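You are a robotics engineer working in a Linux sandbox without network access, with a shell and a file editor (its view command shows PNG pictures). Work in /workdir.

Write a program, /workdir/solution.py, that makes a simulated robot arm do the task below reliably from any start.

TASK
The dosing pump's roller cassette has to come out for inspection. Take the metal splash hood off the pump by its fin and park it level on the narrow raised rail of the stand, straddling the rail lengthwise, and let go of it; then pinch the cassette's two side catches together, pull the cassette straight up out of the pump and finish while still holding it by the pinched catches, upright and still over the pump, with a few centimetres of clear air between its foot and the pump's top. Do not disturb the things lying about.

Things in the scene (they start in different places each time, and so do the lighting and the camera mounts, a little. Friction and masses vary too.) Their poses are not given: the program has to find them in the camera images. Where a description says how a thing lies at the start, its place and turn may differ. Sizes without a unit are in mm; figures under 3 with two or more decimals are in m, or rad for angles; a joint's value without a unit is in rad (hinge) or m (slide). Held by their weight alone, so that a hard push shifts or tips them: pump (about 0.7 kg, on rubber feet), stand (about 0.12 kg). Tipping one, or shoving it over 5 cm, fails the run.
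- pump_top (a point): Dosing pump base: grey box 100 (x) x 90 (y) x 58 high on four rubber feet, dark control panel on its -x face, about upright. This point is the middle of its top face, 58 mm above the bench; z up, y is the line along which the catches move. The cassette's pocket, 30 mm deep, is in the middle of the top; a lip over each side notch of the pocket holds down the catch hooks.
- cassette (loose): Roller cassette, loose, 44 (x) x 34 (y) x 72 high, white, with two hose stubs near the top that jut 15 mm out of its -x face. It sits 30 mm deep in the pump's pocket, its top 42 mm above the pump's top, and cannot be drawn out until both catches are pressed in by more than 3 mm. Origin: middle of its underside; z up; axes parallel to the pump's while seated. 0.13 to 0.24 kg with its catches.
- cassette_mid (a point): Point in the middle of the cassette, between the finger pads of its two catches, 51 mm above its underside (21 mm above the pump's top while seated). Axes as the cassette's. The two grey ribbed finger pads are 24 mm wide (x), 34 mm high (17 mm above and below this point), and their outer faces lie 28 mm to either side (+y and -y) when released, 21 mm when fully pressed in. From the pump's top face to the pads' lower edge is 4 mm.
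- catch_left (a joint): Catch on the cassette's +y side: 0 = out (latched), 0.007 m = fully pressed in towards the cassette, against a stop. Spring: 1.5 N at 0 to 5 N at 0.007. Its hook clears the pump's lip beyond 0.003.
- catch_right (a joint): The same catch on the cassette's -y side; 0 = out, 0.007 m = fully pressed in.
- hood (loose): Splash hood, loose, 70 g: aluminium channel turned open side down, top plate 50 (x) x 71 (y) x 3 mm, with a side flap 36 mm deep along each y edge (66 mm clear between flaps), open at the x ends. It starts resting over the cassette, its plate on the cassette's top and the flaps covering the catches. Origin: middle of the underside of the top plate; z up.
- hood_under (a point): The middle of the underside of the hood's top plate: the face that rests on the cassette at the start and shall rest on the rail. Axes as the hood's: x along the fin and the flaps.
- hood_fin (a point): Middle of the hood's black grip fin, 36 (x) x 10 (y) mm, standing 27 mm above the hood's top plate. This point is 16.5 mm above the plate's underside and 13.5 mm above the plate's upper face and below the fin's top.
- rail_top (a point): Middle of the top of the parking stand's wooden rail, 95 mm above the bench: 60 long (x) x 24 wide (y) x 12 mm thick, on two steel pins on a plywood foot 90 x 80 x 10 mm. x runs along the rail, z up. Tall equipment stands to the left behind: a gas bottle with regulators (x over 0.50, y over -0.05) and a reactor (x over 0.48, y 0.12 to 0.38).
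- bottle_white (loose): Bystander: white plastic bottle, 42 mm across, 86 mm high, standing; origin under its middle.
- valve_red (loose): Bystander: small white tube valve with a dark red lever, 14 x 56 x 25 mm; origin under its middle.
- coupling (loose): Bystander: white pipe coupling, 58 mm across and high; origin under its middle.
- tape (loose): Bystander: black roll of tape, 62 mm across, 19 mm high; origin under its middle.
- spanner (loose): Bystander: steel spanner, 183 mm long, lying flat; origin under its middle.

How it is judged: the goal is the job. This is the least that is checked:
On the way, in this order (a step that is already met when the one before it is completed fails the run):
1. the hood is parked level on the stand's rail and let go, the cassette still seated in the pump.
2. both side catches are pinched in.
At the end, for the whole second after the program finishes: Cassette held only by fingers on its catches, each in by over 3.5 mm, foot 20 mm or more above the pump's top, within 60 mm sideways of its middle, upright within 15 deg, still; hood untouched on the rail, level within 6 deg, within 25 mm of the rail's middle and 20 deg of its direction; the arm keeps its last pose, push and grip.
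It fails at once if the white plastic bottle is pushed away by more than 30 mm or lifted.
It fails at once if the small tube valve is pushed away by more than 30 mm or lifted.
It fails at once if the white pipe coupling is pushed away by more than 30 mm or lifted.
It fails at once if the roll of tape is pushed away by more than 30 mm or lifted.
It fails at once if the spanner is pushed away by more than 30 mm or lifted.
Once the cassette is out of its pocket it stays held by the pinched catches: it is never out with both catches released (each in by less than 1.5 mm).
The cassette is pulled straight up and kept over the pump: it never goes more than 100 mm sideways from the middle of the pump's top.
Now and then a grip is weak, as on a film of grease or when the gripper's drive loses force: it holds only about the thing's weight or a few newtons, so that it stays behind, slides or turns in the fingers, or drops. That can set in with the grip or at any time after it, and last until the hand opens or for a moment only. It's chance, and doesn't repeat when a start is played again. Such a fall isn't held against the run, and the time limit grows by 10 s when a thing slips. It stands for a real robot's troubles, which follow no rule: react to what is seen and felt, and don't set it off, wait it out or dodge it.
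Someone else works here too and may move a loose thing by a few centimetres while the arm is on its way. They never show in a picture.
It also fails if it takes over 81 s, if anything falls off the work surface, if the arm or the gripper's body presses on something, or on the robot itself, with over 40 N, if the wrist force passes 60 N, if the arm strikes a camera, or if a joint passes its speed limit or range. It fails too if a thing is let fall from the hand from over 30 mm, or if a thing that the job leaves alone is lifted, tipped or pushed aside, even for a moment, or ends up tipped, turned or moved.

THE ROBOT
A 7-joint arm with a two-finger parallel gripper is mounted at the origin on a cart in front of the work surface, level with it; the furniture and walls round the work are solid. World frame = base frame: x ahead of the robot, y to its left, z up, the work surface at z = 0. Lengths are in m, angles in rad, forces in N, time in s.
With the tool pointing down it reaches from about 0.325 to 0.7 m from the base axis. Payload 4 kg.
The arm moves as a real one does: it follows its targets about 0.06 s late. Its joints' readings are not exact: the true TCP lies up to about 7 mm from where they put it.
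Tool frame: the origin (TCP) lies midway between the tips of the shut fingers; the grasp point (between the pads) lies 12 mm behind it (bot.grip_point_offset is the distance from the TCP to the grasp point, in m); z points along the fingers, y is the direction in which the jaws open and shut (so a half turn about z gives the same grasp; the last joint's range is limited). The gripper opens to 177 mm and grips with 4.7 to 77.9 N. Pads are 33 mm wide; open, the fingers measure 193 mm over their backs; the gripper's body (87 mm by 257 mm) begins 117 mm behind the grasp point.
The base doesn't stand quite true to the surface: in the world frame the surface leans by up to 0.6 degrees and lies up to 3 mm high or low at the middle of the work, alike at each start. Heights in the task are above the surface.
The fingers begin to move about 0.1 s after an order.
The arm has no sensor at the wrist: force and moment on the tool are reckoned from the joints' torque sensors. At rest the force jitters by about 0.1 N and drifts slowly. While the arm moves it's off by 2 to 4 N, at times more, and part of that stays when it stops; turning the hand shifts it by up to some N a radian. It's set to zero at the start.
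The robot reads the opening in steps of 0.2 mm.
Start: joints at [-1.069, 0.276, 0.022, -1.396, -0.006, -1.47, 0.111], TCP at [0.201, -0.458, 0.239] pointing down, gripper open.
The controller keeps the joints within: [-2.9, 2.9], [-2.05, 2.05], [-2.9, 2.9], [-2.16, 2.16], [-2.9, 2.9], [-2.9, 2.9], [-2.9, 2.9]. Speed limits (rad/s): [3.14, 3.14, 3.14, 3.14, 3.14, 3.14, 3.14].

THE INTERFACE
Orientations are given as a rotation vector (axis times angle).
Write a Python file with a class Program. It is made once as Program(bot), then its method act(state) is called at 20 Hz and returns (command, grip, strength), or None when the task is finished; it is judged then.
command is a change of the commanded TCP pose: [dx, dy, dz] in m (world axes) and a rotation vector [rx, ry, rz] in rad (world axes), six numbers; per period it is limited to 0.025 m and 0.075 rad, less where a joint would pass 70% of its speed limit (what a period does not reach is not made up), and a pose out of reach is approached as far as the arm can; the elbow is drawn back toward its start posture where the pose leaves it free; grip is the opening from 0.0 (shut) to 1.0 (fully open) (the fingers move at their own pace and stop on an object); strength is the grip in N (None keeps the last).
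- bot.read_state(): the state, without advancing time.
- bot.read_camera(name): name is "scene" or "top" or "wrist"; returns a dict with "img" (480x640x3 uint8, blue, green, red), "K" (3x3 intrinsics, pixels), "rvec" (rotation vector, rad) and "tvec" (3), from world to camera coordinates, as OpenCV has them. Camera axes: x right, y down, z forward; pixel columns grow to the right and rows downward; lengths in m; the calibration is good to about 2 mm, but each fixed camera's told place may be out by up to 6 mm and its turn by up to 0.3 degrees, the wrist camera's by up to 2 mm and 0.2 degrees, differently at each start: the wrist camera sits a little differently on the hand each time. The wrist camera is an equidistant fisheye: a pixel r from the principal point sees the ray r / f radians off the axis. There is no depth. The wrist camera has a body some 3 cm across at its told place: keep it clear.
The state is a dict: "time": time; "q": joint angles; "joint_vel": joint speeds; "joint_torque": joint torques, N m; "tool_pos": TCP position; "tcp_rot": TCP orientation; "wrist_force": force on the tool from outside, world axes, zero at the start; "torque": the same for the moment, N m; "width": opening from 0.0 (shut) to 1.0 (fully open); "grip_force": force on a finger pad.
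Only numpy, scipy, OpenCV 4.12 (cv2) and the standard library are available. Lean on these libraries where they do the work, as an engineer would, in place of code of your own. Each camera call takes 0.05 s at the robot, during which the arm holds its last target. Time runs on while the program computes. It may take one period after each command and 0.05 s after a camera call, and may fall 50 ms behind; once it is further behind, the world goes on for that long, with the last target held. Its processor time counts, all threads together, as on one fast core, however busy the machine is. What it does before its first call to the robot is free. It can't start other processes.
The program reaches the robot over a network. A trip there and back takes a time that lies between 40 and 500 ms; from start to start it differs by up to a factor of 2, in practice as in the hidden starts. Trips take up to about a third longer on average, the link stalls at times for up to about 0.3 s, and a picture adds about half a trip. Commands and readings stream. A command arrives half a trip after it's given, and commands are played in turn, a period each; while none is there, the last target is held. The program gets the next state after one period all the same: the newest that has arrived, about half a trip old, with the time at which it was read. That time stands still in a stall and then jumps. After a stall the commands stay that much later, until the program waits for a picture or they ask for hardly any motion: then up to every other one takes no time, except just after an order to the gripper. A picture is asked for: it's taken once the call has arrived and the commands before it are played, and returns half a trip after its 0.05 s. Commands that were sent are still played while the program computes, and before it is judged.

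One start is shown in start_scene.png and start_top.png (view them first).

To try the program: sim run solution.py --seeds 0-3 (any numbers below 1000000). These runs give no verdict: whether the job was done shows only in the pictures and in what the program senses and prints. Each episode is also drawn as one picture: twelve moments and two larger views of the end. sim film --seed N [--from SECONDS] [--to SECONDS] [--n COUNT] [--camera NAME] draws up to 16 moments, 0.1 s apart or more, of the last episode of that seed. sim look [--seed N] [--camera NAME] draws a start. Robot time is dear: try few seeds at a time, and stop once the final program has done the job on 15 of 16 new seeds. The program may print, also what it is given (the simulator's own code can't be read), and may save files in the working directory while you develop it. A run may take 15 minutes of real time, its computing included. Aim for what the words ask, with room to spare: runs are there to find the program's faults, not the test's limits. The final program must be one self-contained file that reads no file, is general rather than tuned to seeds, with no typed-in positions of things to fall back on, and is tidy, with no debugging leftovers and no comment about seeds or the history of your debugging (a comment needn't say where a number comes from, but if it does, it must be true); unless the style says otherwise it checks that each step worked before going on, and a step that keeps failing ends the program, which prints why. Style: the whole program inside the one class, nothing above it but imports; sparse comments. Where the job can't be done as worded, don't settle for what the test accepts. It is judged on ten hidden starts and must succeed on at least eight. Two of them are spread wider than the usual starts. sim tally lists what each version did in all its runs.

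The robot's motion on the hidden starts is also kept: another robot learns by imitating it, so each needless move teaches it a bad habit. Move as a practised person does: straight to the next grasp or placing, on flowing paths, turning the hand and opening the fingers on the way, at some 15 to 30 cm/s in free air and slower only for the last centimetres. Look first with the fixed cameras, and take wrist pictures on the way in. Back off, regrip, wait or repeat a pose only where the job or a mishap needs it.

View /workdir/start_scene.png

View /workdir/start_top.png

```bash
cd /workdir; ls -la; sim --help; sim run --help; sim look --help; sim film --help; nproc; python3 -V
```

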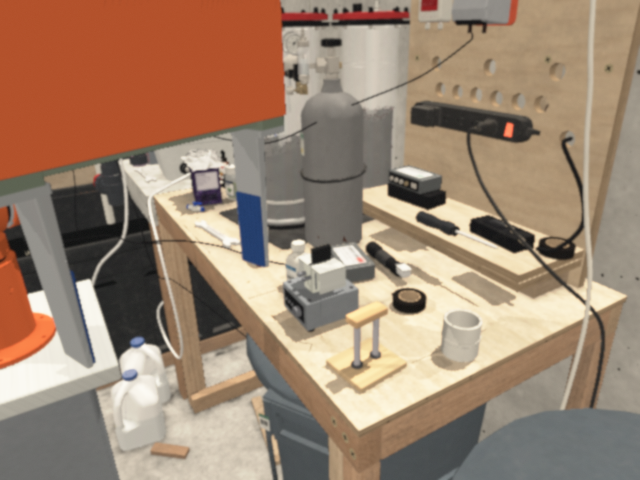

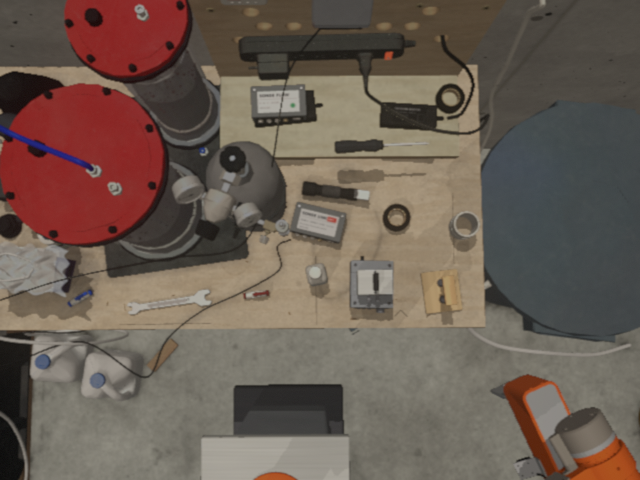

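```text
total 732
drwxr-xr-x  3 agent agent   4096 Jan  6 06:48 .
drwxr-xr-x 23 root  root    4096 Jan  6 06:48 ..
drwxr-xr-x  2 agent agent   4096 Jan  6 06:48 pics
-rw-r--r--  1 agent agent 376494 Jan  1  1970 start_scene.png
-rw-r--r--  1 agent agent 357129 Jan  1  1970 start_top.png
usage: sim [-h] {run,look,film,tally} ...

positional arguments:
  {run,look,film,tally}

options:
  -h, --help            show this help message and exit
usage: sim run [-h] [--seeds SEEDS] [--film] program

positional arguments:
  program

options:
  -h, --help     show this help message and exit
  --seeds SEEDS
  --film
usage: sim look [-h] [--seed SEED] [--camera CAMERA]

options:
  -h, --help       show this help message and exit
  --seed SEED
  --camera CAMERA
usage: sim film [-h] [--seed SEED] [--from START] [--to STOP] [--n N]
                [--camera CAMERA]

options:
  -h, --help       show this help message and exit
  --seed SEED
  --from START
  --to STOP
  --n N
  --camera CAMERA
4
Python 3.13.15
```

```bash
cd /workdir; for s in 0 1 2 3; do for c in scene top wrist; do sim look --seed $s --camera $c; done; done; ls pics; sim tally; python3 -c "import cv2,scipy,numpy;print(cv2.__version__,scipy.__version__,numpy.__version__)"; pip list 2>/dev/null
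```

```text
picture: /workdir/pics/look_1.png
picture: /workdir/pics/look_2.png
picture: /workdir/pics/look_3.png
picture: /workdir/pics/look_4.png
picture: /workdir/pics/look_5.png
picture: /workdir/pics/look_6.png
picture: /workdir/pics/look_7.png
picture: /workdir/pics/look_8.png
picture: /workdir/pics/look_9.png
picture: /workdir/pics/look_10.png
picture: /workdir/pics/look_11.png
picture: /workdir/pics/look_12.png
look_1.png
look_10.png
look_11.png
look_12.png
look_2.png
look_3.png
look_4.png
look_5.png
look_6.png
look_7.png
look_8.png
look_9.png
no runs yet
4.12.0 1.16.1 2.3.5
```

```bash
cd /workdir; cat > m.py <<E
import cv2,numpy as np
r=[np.hstack([cv2.imread(f'pics/look_{3*s+c+1}.png') for c in range(3)]) for s in range(4)]
cv2.imwrite('m.png',np.vstack(r))
E
python3 m.py
```

View /workdir/m.png

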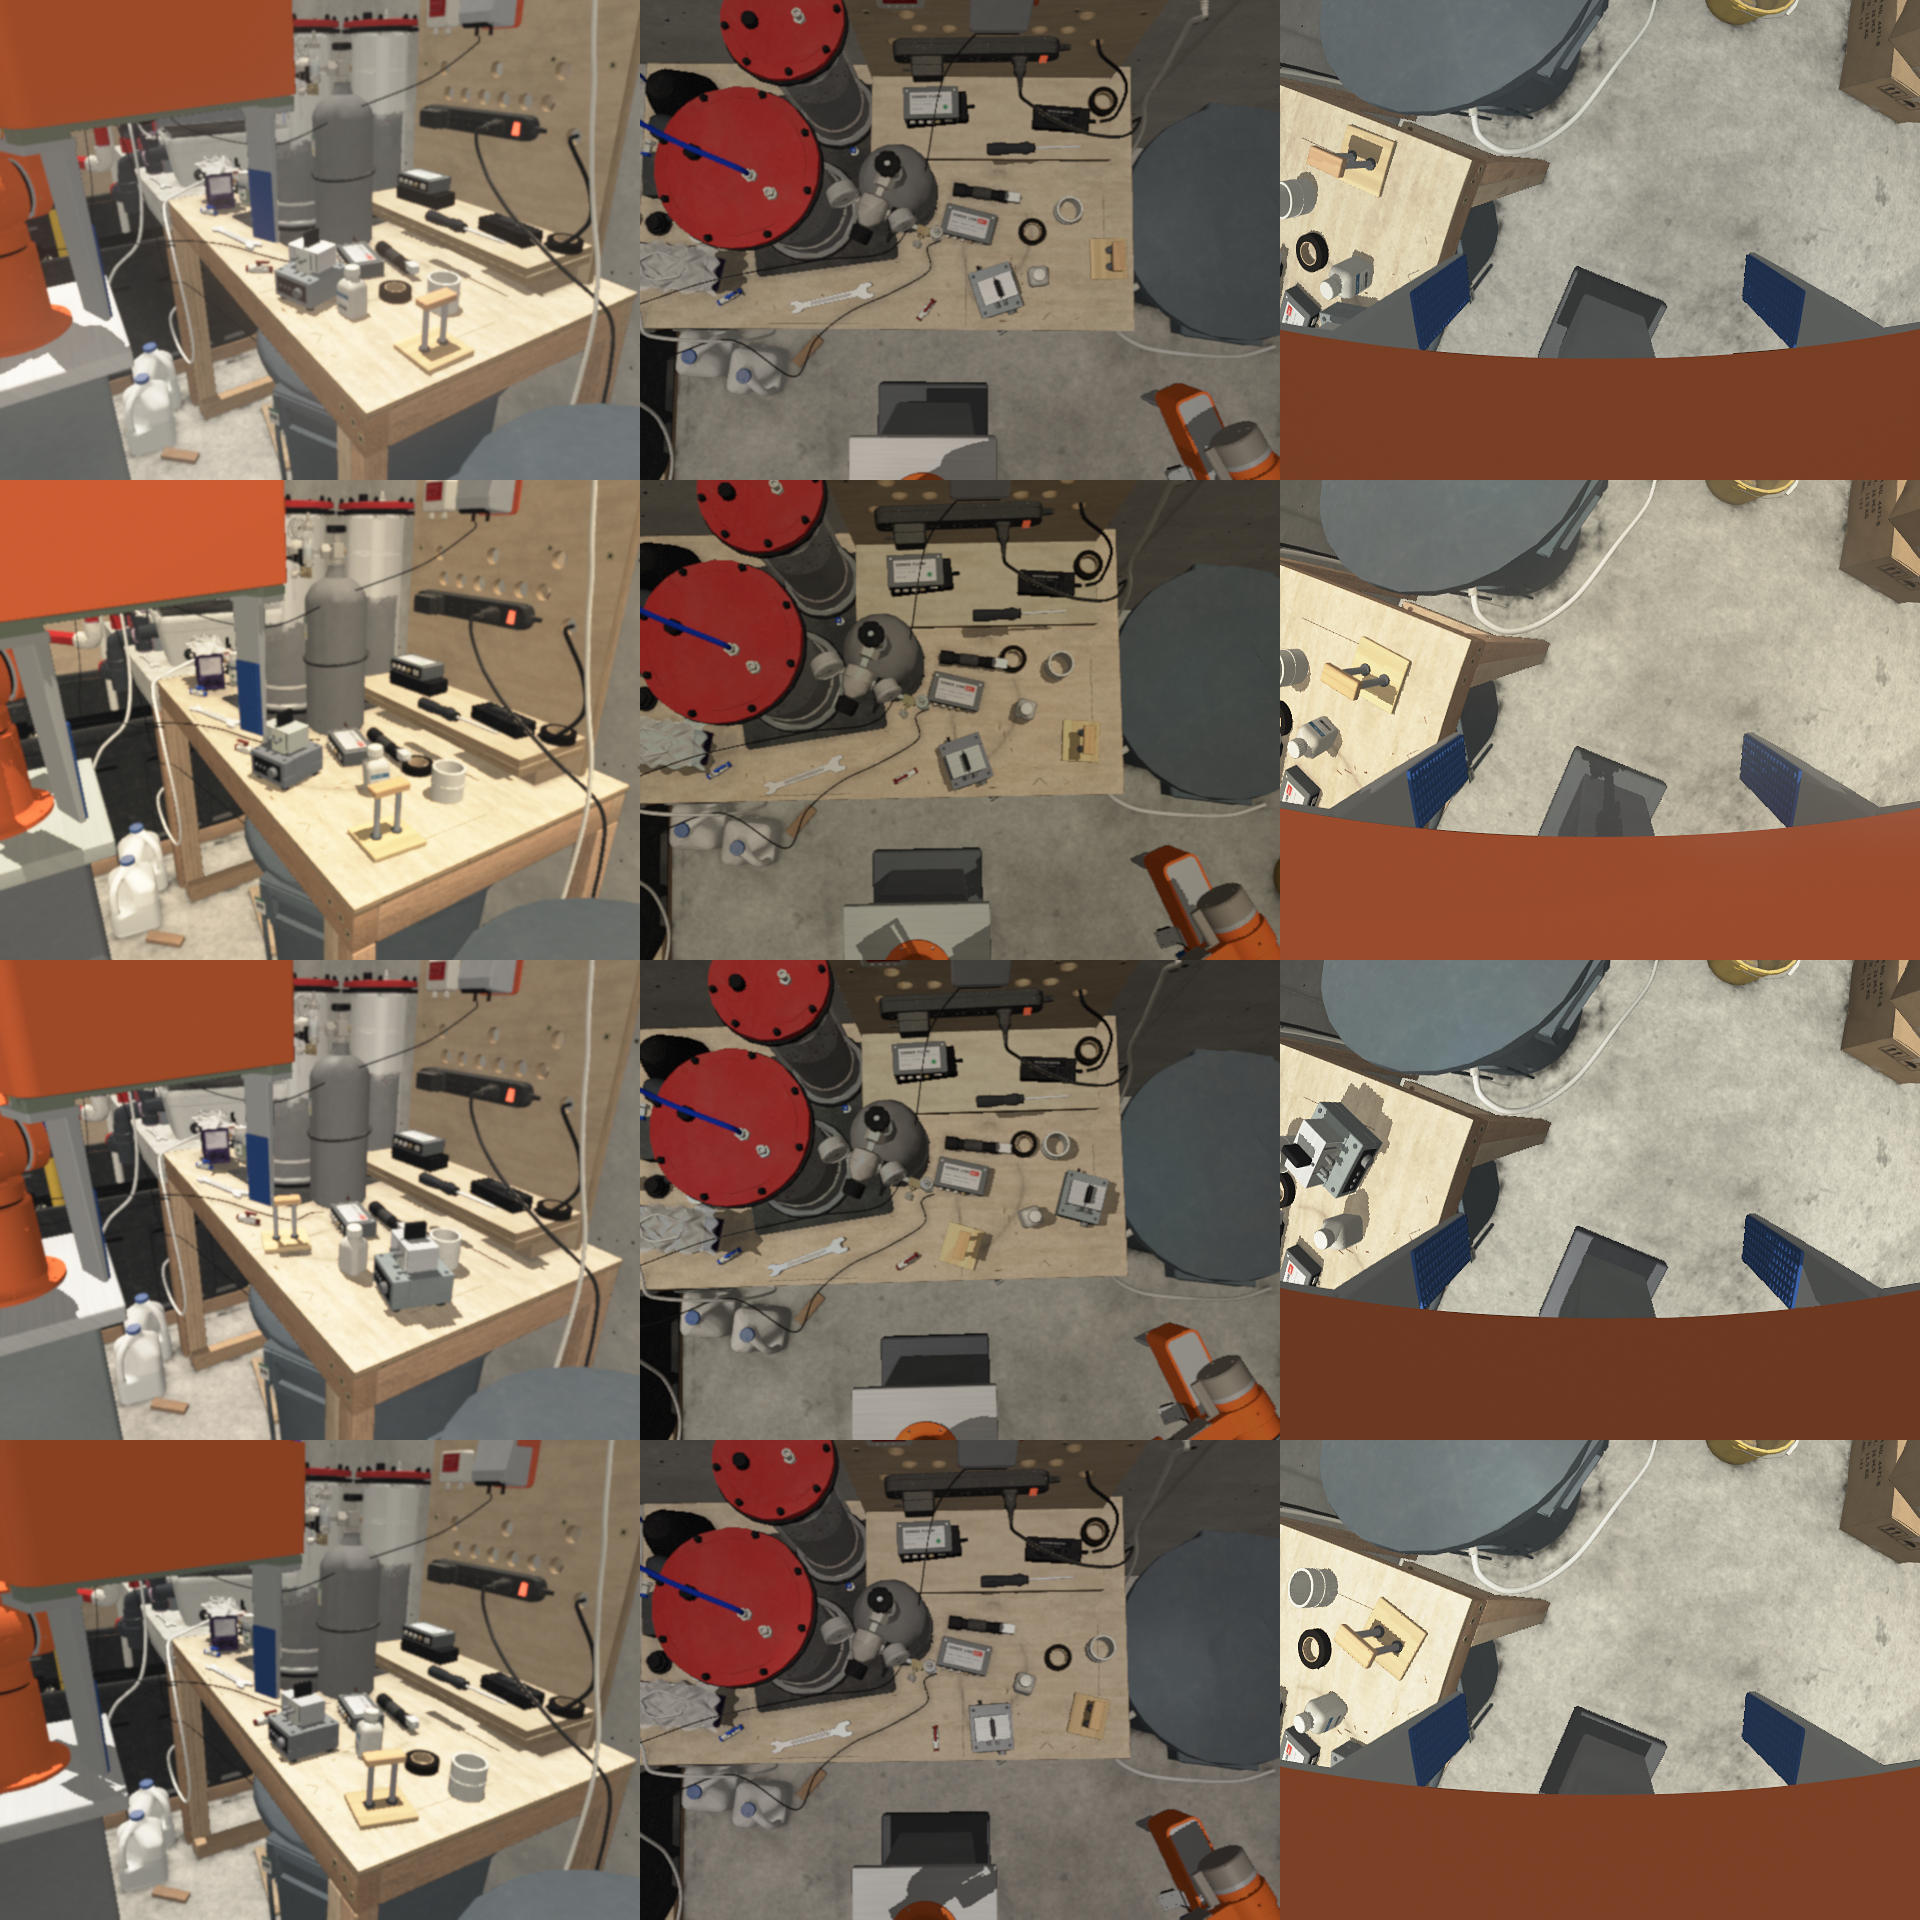

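```bash
cd /workdir; mkdir -p d; cat > probe0.py <<E
import numpy as np, pickle, os, time
class Program:
    def __init__(s,bot):
        s.bot=bot
        st=bot.read_state()
        d={c:bot.read_camera(c) for c in ('top','scene','wrist')}
        d['state']=st
        print(st['time'],bot.read_state()['time'],bot.grip_point_offset)
        n=len(os.listdir('/workdir/d'))
        pickle.dump(d,open('/workdir/d/s%d_%d.pk'%(n,os.getpid()),'wb'))
        if n==0:
            print(st)
            for c in ('top','scene','wrist'): print(c,{k:v for k,v in d[c].items() if k!='img'})
    def act(s,state): return None
E
time sim run probe0.py --seeds 0-3; ls d
```

```text
seed 0: ran (2.02 s)
  peaks (forces smoothed over 0.04 s; joint_speed as a share of its limit): {'wrist_N': 0.07, 'joint_speed': 0.0}
  printed:
    0.0 0.65 0.0115
    {'time': 0.0, 'q': array([-1.06720204,  0.27572431,  0.02611971, -1.40004377, -0.00619305,
           -1.46787987,  0.11169872]), 'joint_vel': array([-2.87654354e-03, -1.44935577e-03, -2.40476040e-03, -4.60475975e-05,
            1.79114413e-03,  5.58319601e-03,  4.81346616e-04]), 'joint_torque': array([-5.20482708e-02, -2.82020577e+01, -9.69336857e-01,  1.16193512e+01,
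           -1.61698926e+00,  7.27487263e-02,  1.46912225e-02]), 'tool_pos': array([ 0.20259073, -0.45636438,  0.23696018]), 'tcp_rot': array([-2.63228243e+00,  1.71167167e+00,  2.08577264e-03]), 'wrist_force': array([0., 0., 0.]), 'torque': array([-0.00192778, -0.00124696, -0.00289968]), 'grip_force': 0.0, 'width': 0.9998647125140925}
    top {'K': array([[637.28423296,   0.        , 313.83830894],
           [  0.        , 637.28423296, 244.42501116],
           [  0.        ,   0.        ,   1.        ]]), 'rvec': array([ 2.18095213, -2.1757418 ,  0.07622685]), 'tvec': array([-0.06558808,  0.56932936,  1.36541623])}
    scene {'K': array([[482.75925879,   0.        , 326.76539233],
           [  0.        , 482.75925879, 232.26926624],
           [  0.        ,   0.        ,   1.        ]]), 'rvec': array([ 1.86786502, -0.52624668,  0.31613758]), 'tvec': array([-0.5104439 ,  0.17135037,  0.80848922])}
    wrist {'K': array([[376.10052899,   0.        , 321.3849697 ],
           [  0.        , 376.10052899, 240.65788532],
           [  0.        ,   0.        ,   1.        ]]), 'rvec': array([-0.64045172,  3.01709713,  0.31047546]), 'tvec': array([0.00283335, 0.4630332 , 0.56713768])}
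seed 1: ran (2.11 s)
  peaks (forces smoothed over 0.04 s; joint_speed as a share of its limit): {'wrist_N': 0.07, 'joint_speed': 0.0}
  printed:
    0.0 0.7417 0.0115
seed 2: ran (1.97 s)
  peaks (forces smoothed over 0.04 s; joint_speed as a share of its limit): {'wrist_N': 0.07, 'joint_speed': 0.0}
  printed:
    0.0 0.6167 0.0115
seed 3: ran (2.43 s)
  peaks (forces smoothed over 0.04 s; joint_speed as a share of its limit): {'wrist_N': 0.07, 'joint_speed': 0.0}
  printed:
    0.0 1.0167 0.0115
4 run
s0_1036.pk
s1_1043.pk
s2_1041.pk
s3_1038.pk

real	0m27.373s
user	0m0.059s
sys	0m0.018s
```

```bash
cd /workdir; ls -la pics; cat > a.py <<E
import pickle,glob,cv2,numpy as np
from scipy.spatial.transform import Rotation as R
np.set_printoptions(precision=4,suppress=True)
for f in sorted(glob.glob('d/s*.pk')):
    d=pickle.load(open(f,'rb'))
    for c in ('top','scene','wrist'):
        r=R.from_rotvec(d[c]['rvec']).as_matrix(); C=-r.T@d[c]['tvec']
        print(c,C,r[2],d[c]['K'][0,0],d[c]['K'][:2,2])
    T=R.from_rotvec(d['state']['tcp_rot']).as_matrix()
    print('cam in tool',T.T@(C-d['state']['tool_pos']));print(T.T@r.T);print(T)
d=pickle.load(open(sorted(glob.glob('d/s*.pk'))[0],'rb'))
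a=cv2.resize(d['top']['img'][170:340,290:510],None,fx=5,fy=5,interpolation=cv2.INTER_CUBIC)
b=cv2.resize(d['scene']['img'][210:380,260:480],None,fx=5,fy=5,interpolation=cv2.INTER_CUBIC)
cv2.imwrite('m.png',np.vstack([a,b]))
E
python3 a.py
```

View /workdir/m.png

```text
total 4400
drwxr-xr-x 2 agent agent   4096 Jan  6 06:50 .
drwxr-xr-x 4 agent agent   4096 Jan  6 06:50 ..
-rw-r--r-- 1 agent agent 364556 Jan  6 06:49 look_1.png
-rw-r--r-- 1 agent agent 375373 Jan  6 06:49 look_10.png
-rw-r--r-- 1 agent agent 369481 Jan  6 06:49 look_11.png
-rw-r--r-- 1 agent agent 381111 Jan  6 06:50 look_12.png
-rw-r--r-- 1 agent agent 364433 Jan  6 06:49 look_2.png
-rw-r--r-- 1 agent agent 372155 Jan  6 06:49 look_3.png
-rw-r--r-- 1 agent agent 375899 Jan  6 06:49 look_4.png
-rw-r--r-- 1 agent agent 368567 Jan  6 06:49 look_5.png
-rw-r--r-- 1 agent agent 368962 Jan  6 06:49 look_6.png
-rw-r--r-- 1 agent agent 371408 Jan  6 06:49 look_7.png
-rw-r--r-- 1 agent agent 374311 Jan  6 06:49 look_8.png
-rw-r--r-- 1 agent agent 387974 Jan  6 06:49 look_9.png
top [ 0.4622 -0.0747  1.4048] [ 0.0773  0.0075 -0.997 ] 637.2842329579928 [313.8383 244.425 ]
scene [ 0.1057 -0.8672  0.4248] [ 0.4586  0.8171 -0.3493] 482.7592587868027 [326.7654 232.2693]
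wrist [ 0.2333 -0.5187  0.4611] [-0.0819  0.1863 -0.9791] 376.10052899377496 [321.385  240.6579]
cam in tool [ 0.069  -0.0029 -0.2242]
[[ 0.0006 -0.9795 -0.2015]
 [ 1.      0.0006  0.    ]
 [ 0.0001 -0.2015  0.9795]]
[[ 0.4056 -0.914  -0.0002]
 [-0.914  -0.4056  0.0022]
 [-0.0021 -0.0007 -1.    ]]
top [ 0.4483 -0.0931  1.4291] [ 0.0746  0.0118 -0.9971] 637.2842329579928 [313.8383 244.425 ]
scene [ 0.101  -0.8675  0.4334] [ 0.4649  0.8086 -0.3607] 482.7592587868027 [326.7654 232.2693]
wrist [ 0.2333 -0.5187  0.4611] [-0.0819  0.1863 -0.9791] 376.10052899377496 [321.385  240.6579]
cam in tool [ 0.069  -0.0029 -0.2242]
[[ 0.0005 -0.9795 -0.2015]
 [ 1.      0.0006  0.    ]
 [ 0.0001 -0.2015  0.9795]]
[[ 0.4057 -0.914  -0.0002]
 [-0.914  -0.4057  0.0021]
 [-0.002  -0.0007 -1.    ]]
top [ 0.4635 -0.0935  1.424 ] [ 0.0605  0.0115 -0.9981] 637.2842329579928 [313.8383 244.425 ]
scene [ 0.1106 -0.8559  0.4377] [ 0.4523  0.8197 -0.3516] 482.7592587868027 [326.7654 232.2693]
wrist [ 0.2333 -0.5187  0.4611] [-0.0819  0.1863 -0.9791] 376.10052899377496 [321.385  240.6579]
cam in tool [ 0.069  -0.0029 -0.2242]
[[ 0.0006 -0.9795 -0.2015]
 [ 1.      0.0006  0.0001]
 [ 0.0001 -0.2015  0.9795]]
[[ 0.4056 -0.914  -0.0001]
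 [-0.914  -0.4056  0.0022]
 [-0.002  -0.0007 -1.    ]]
top [ 0.462  -0.0853  1.4003] [ 0.0528  0.0024 -0.9986] 637.2842329579928 [313.8383 244.425 ]
scene [ 0.1219 -0.8488  0.4276] [ 0.4703  0.8089 -0.353 ] 482.7592587868027 [326.7654 232.2693]
wrist [ 0.2333 -0.5187  0.4611] [-0.0819  0.1863 -0.9791] 376.10052899377496 [321.385  240.6579]
cam in tool [ 0.069  -0.0029 -0.2242]
[[ 0.0006 -0.9795 -0.2015]
 [ 1.      0.0006  0.    ]
 [ 0.0001 -0.2015  0.9795]]
[[ 0.4057 -0.914  -0.0002]
 [-0.914  -0.4057  0.0022]
 [-0.002  -0.0007 -1.    ]]
```

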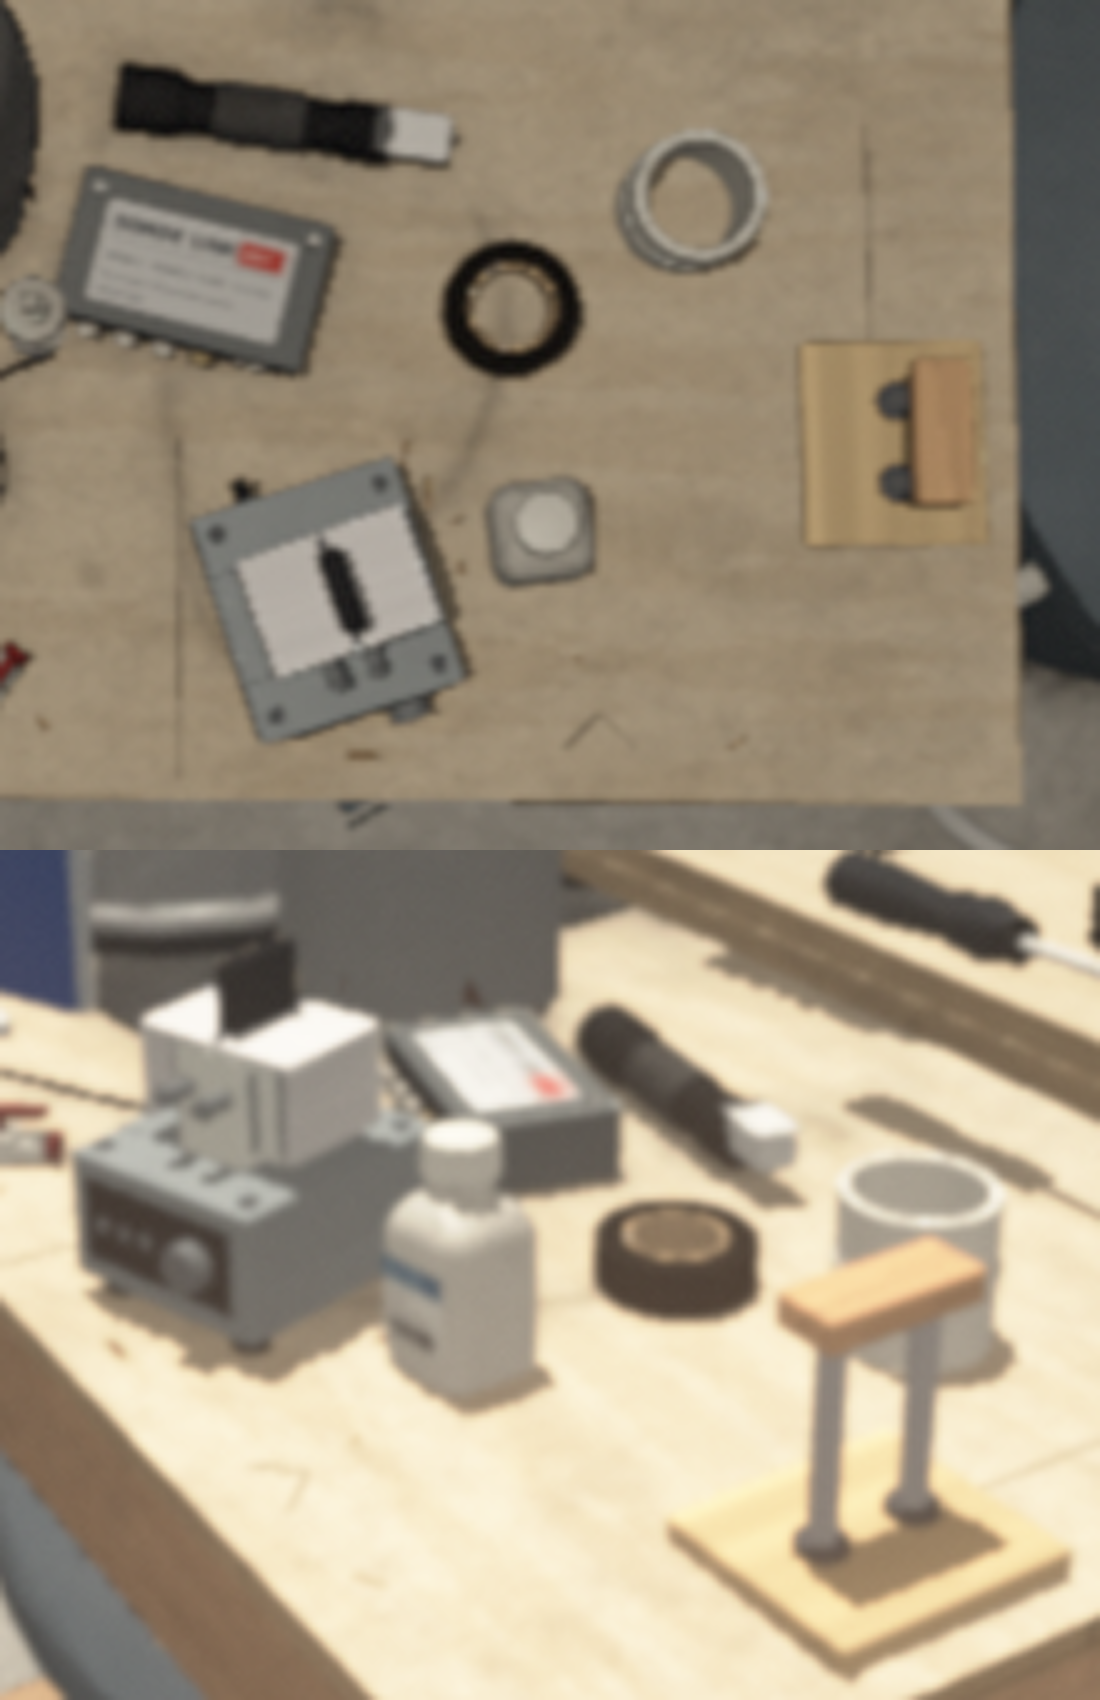

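```bash
cd /workdir; mkdir -p L; time for s in $(seq 100 135); do p=$(sim look --seed $s --camera top | awk '{print $2}'); mv $p L/top_$s.png; done
cat > m.py <<E
import cv2,numpy as np,glob
f=sorted(glob.glob('L/top_*.png'))
im=[cv2.imread(x)[150:345,250:530] for x in f]
cv2.imwrite('m.png',np.vstack([np.hstack(im[i:i+6]) for i in range(0,36,6)]))
E
python3 m.py
```

View /workdir/m.png

```text

real	10m55.079s
user	0m3.200s
sys	0m1.621s
```

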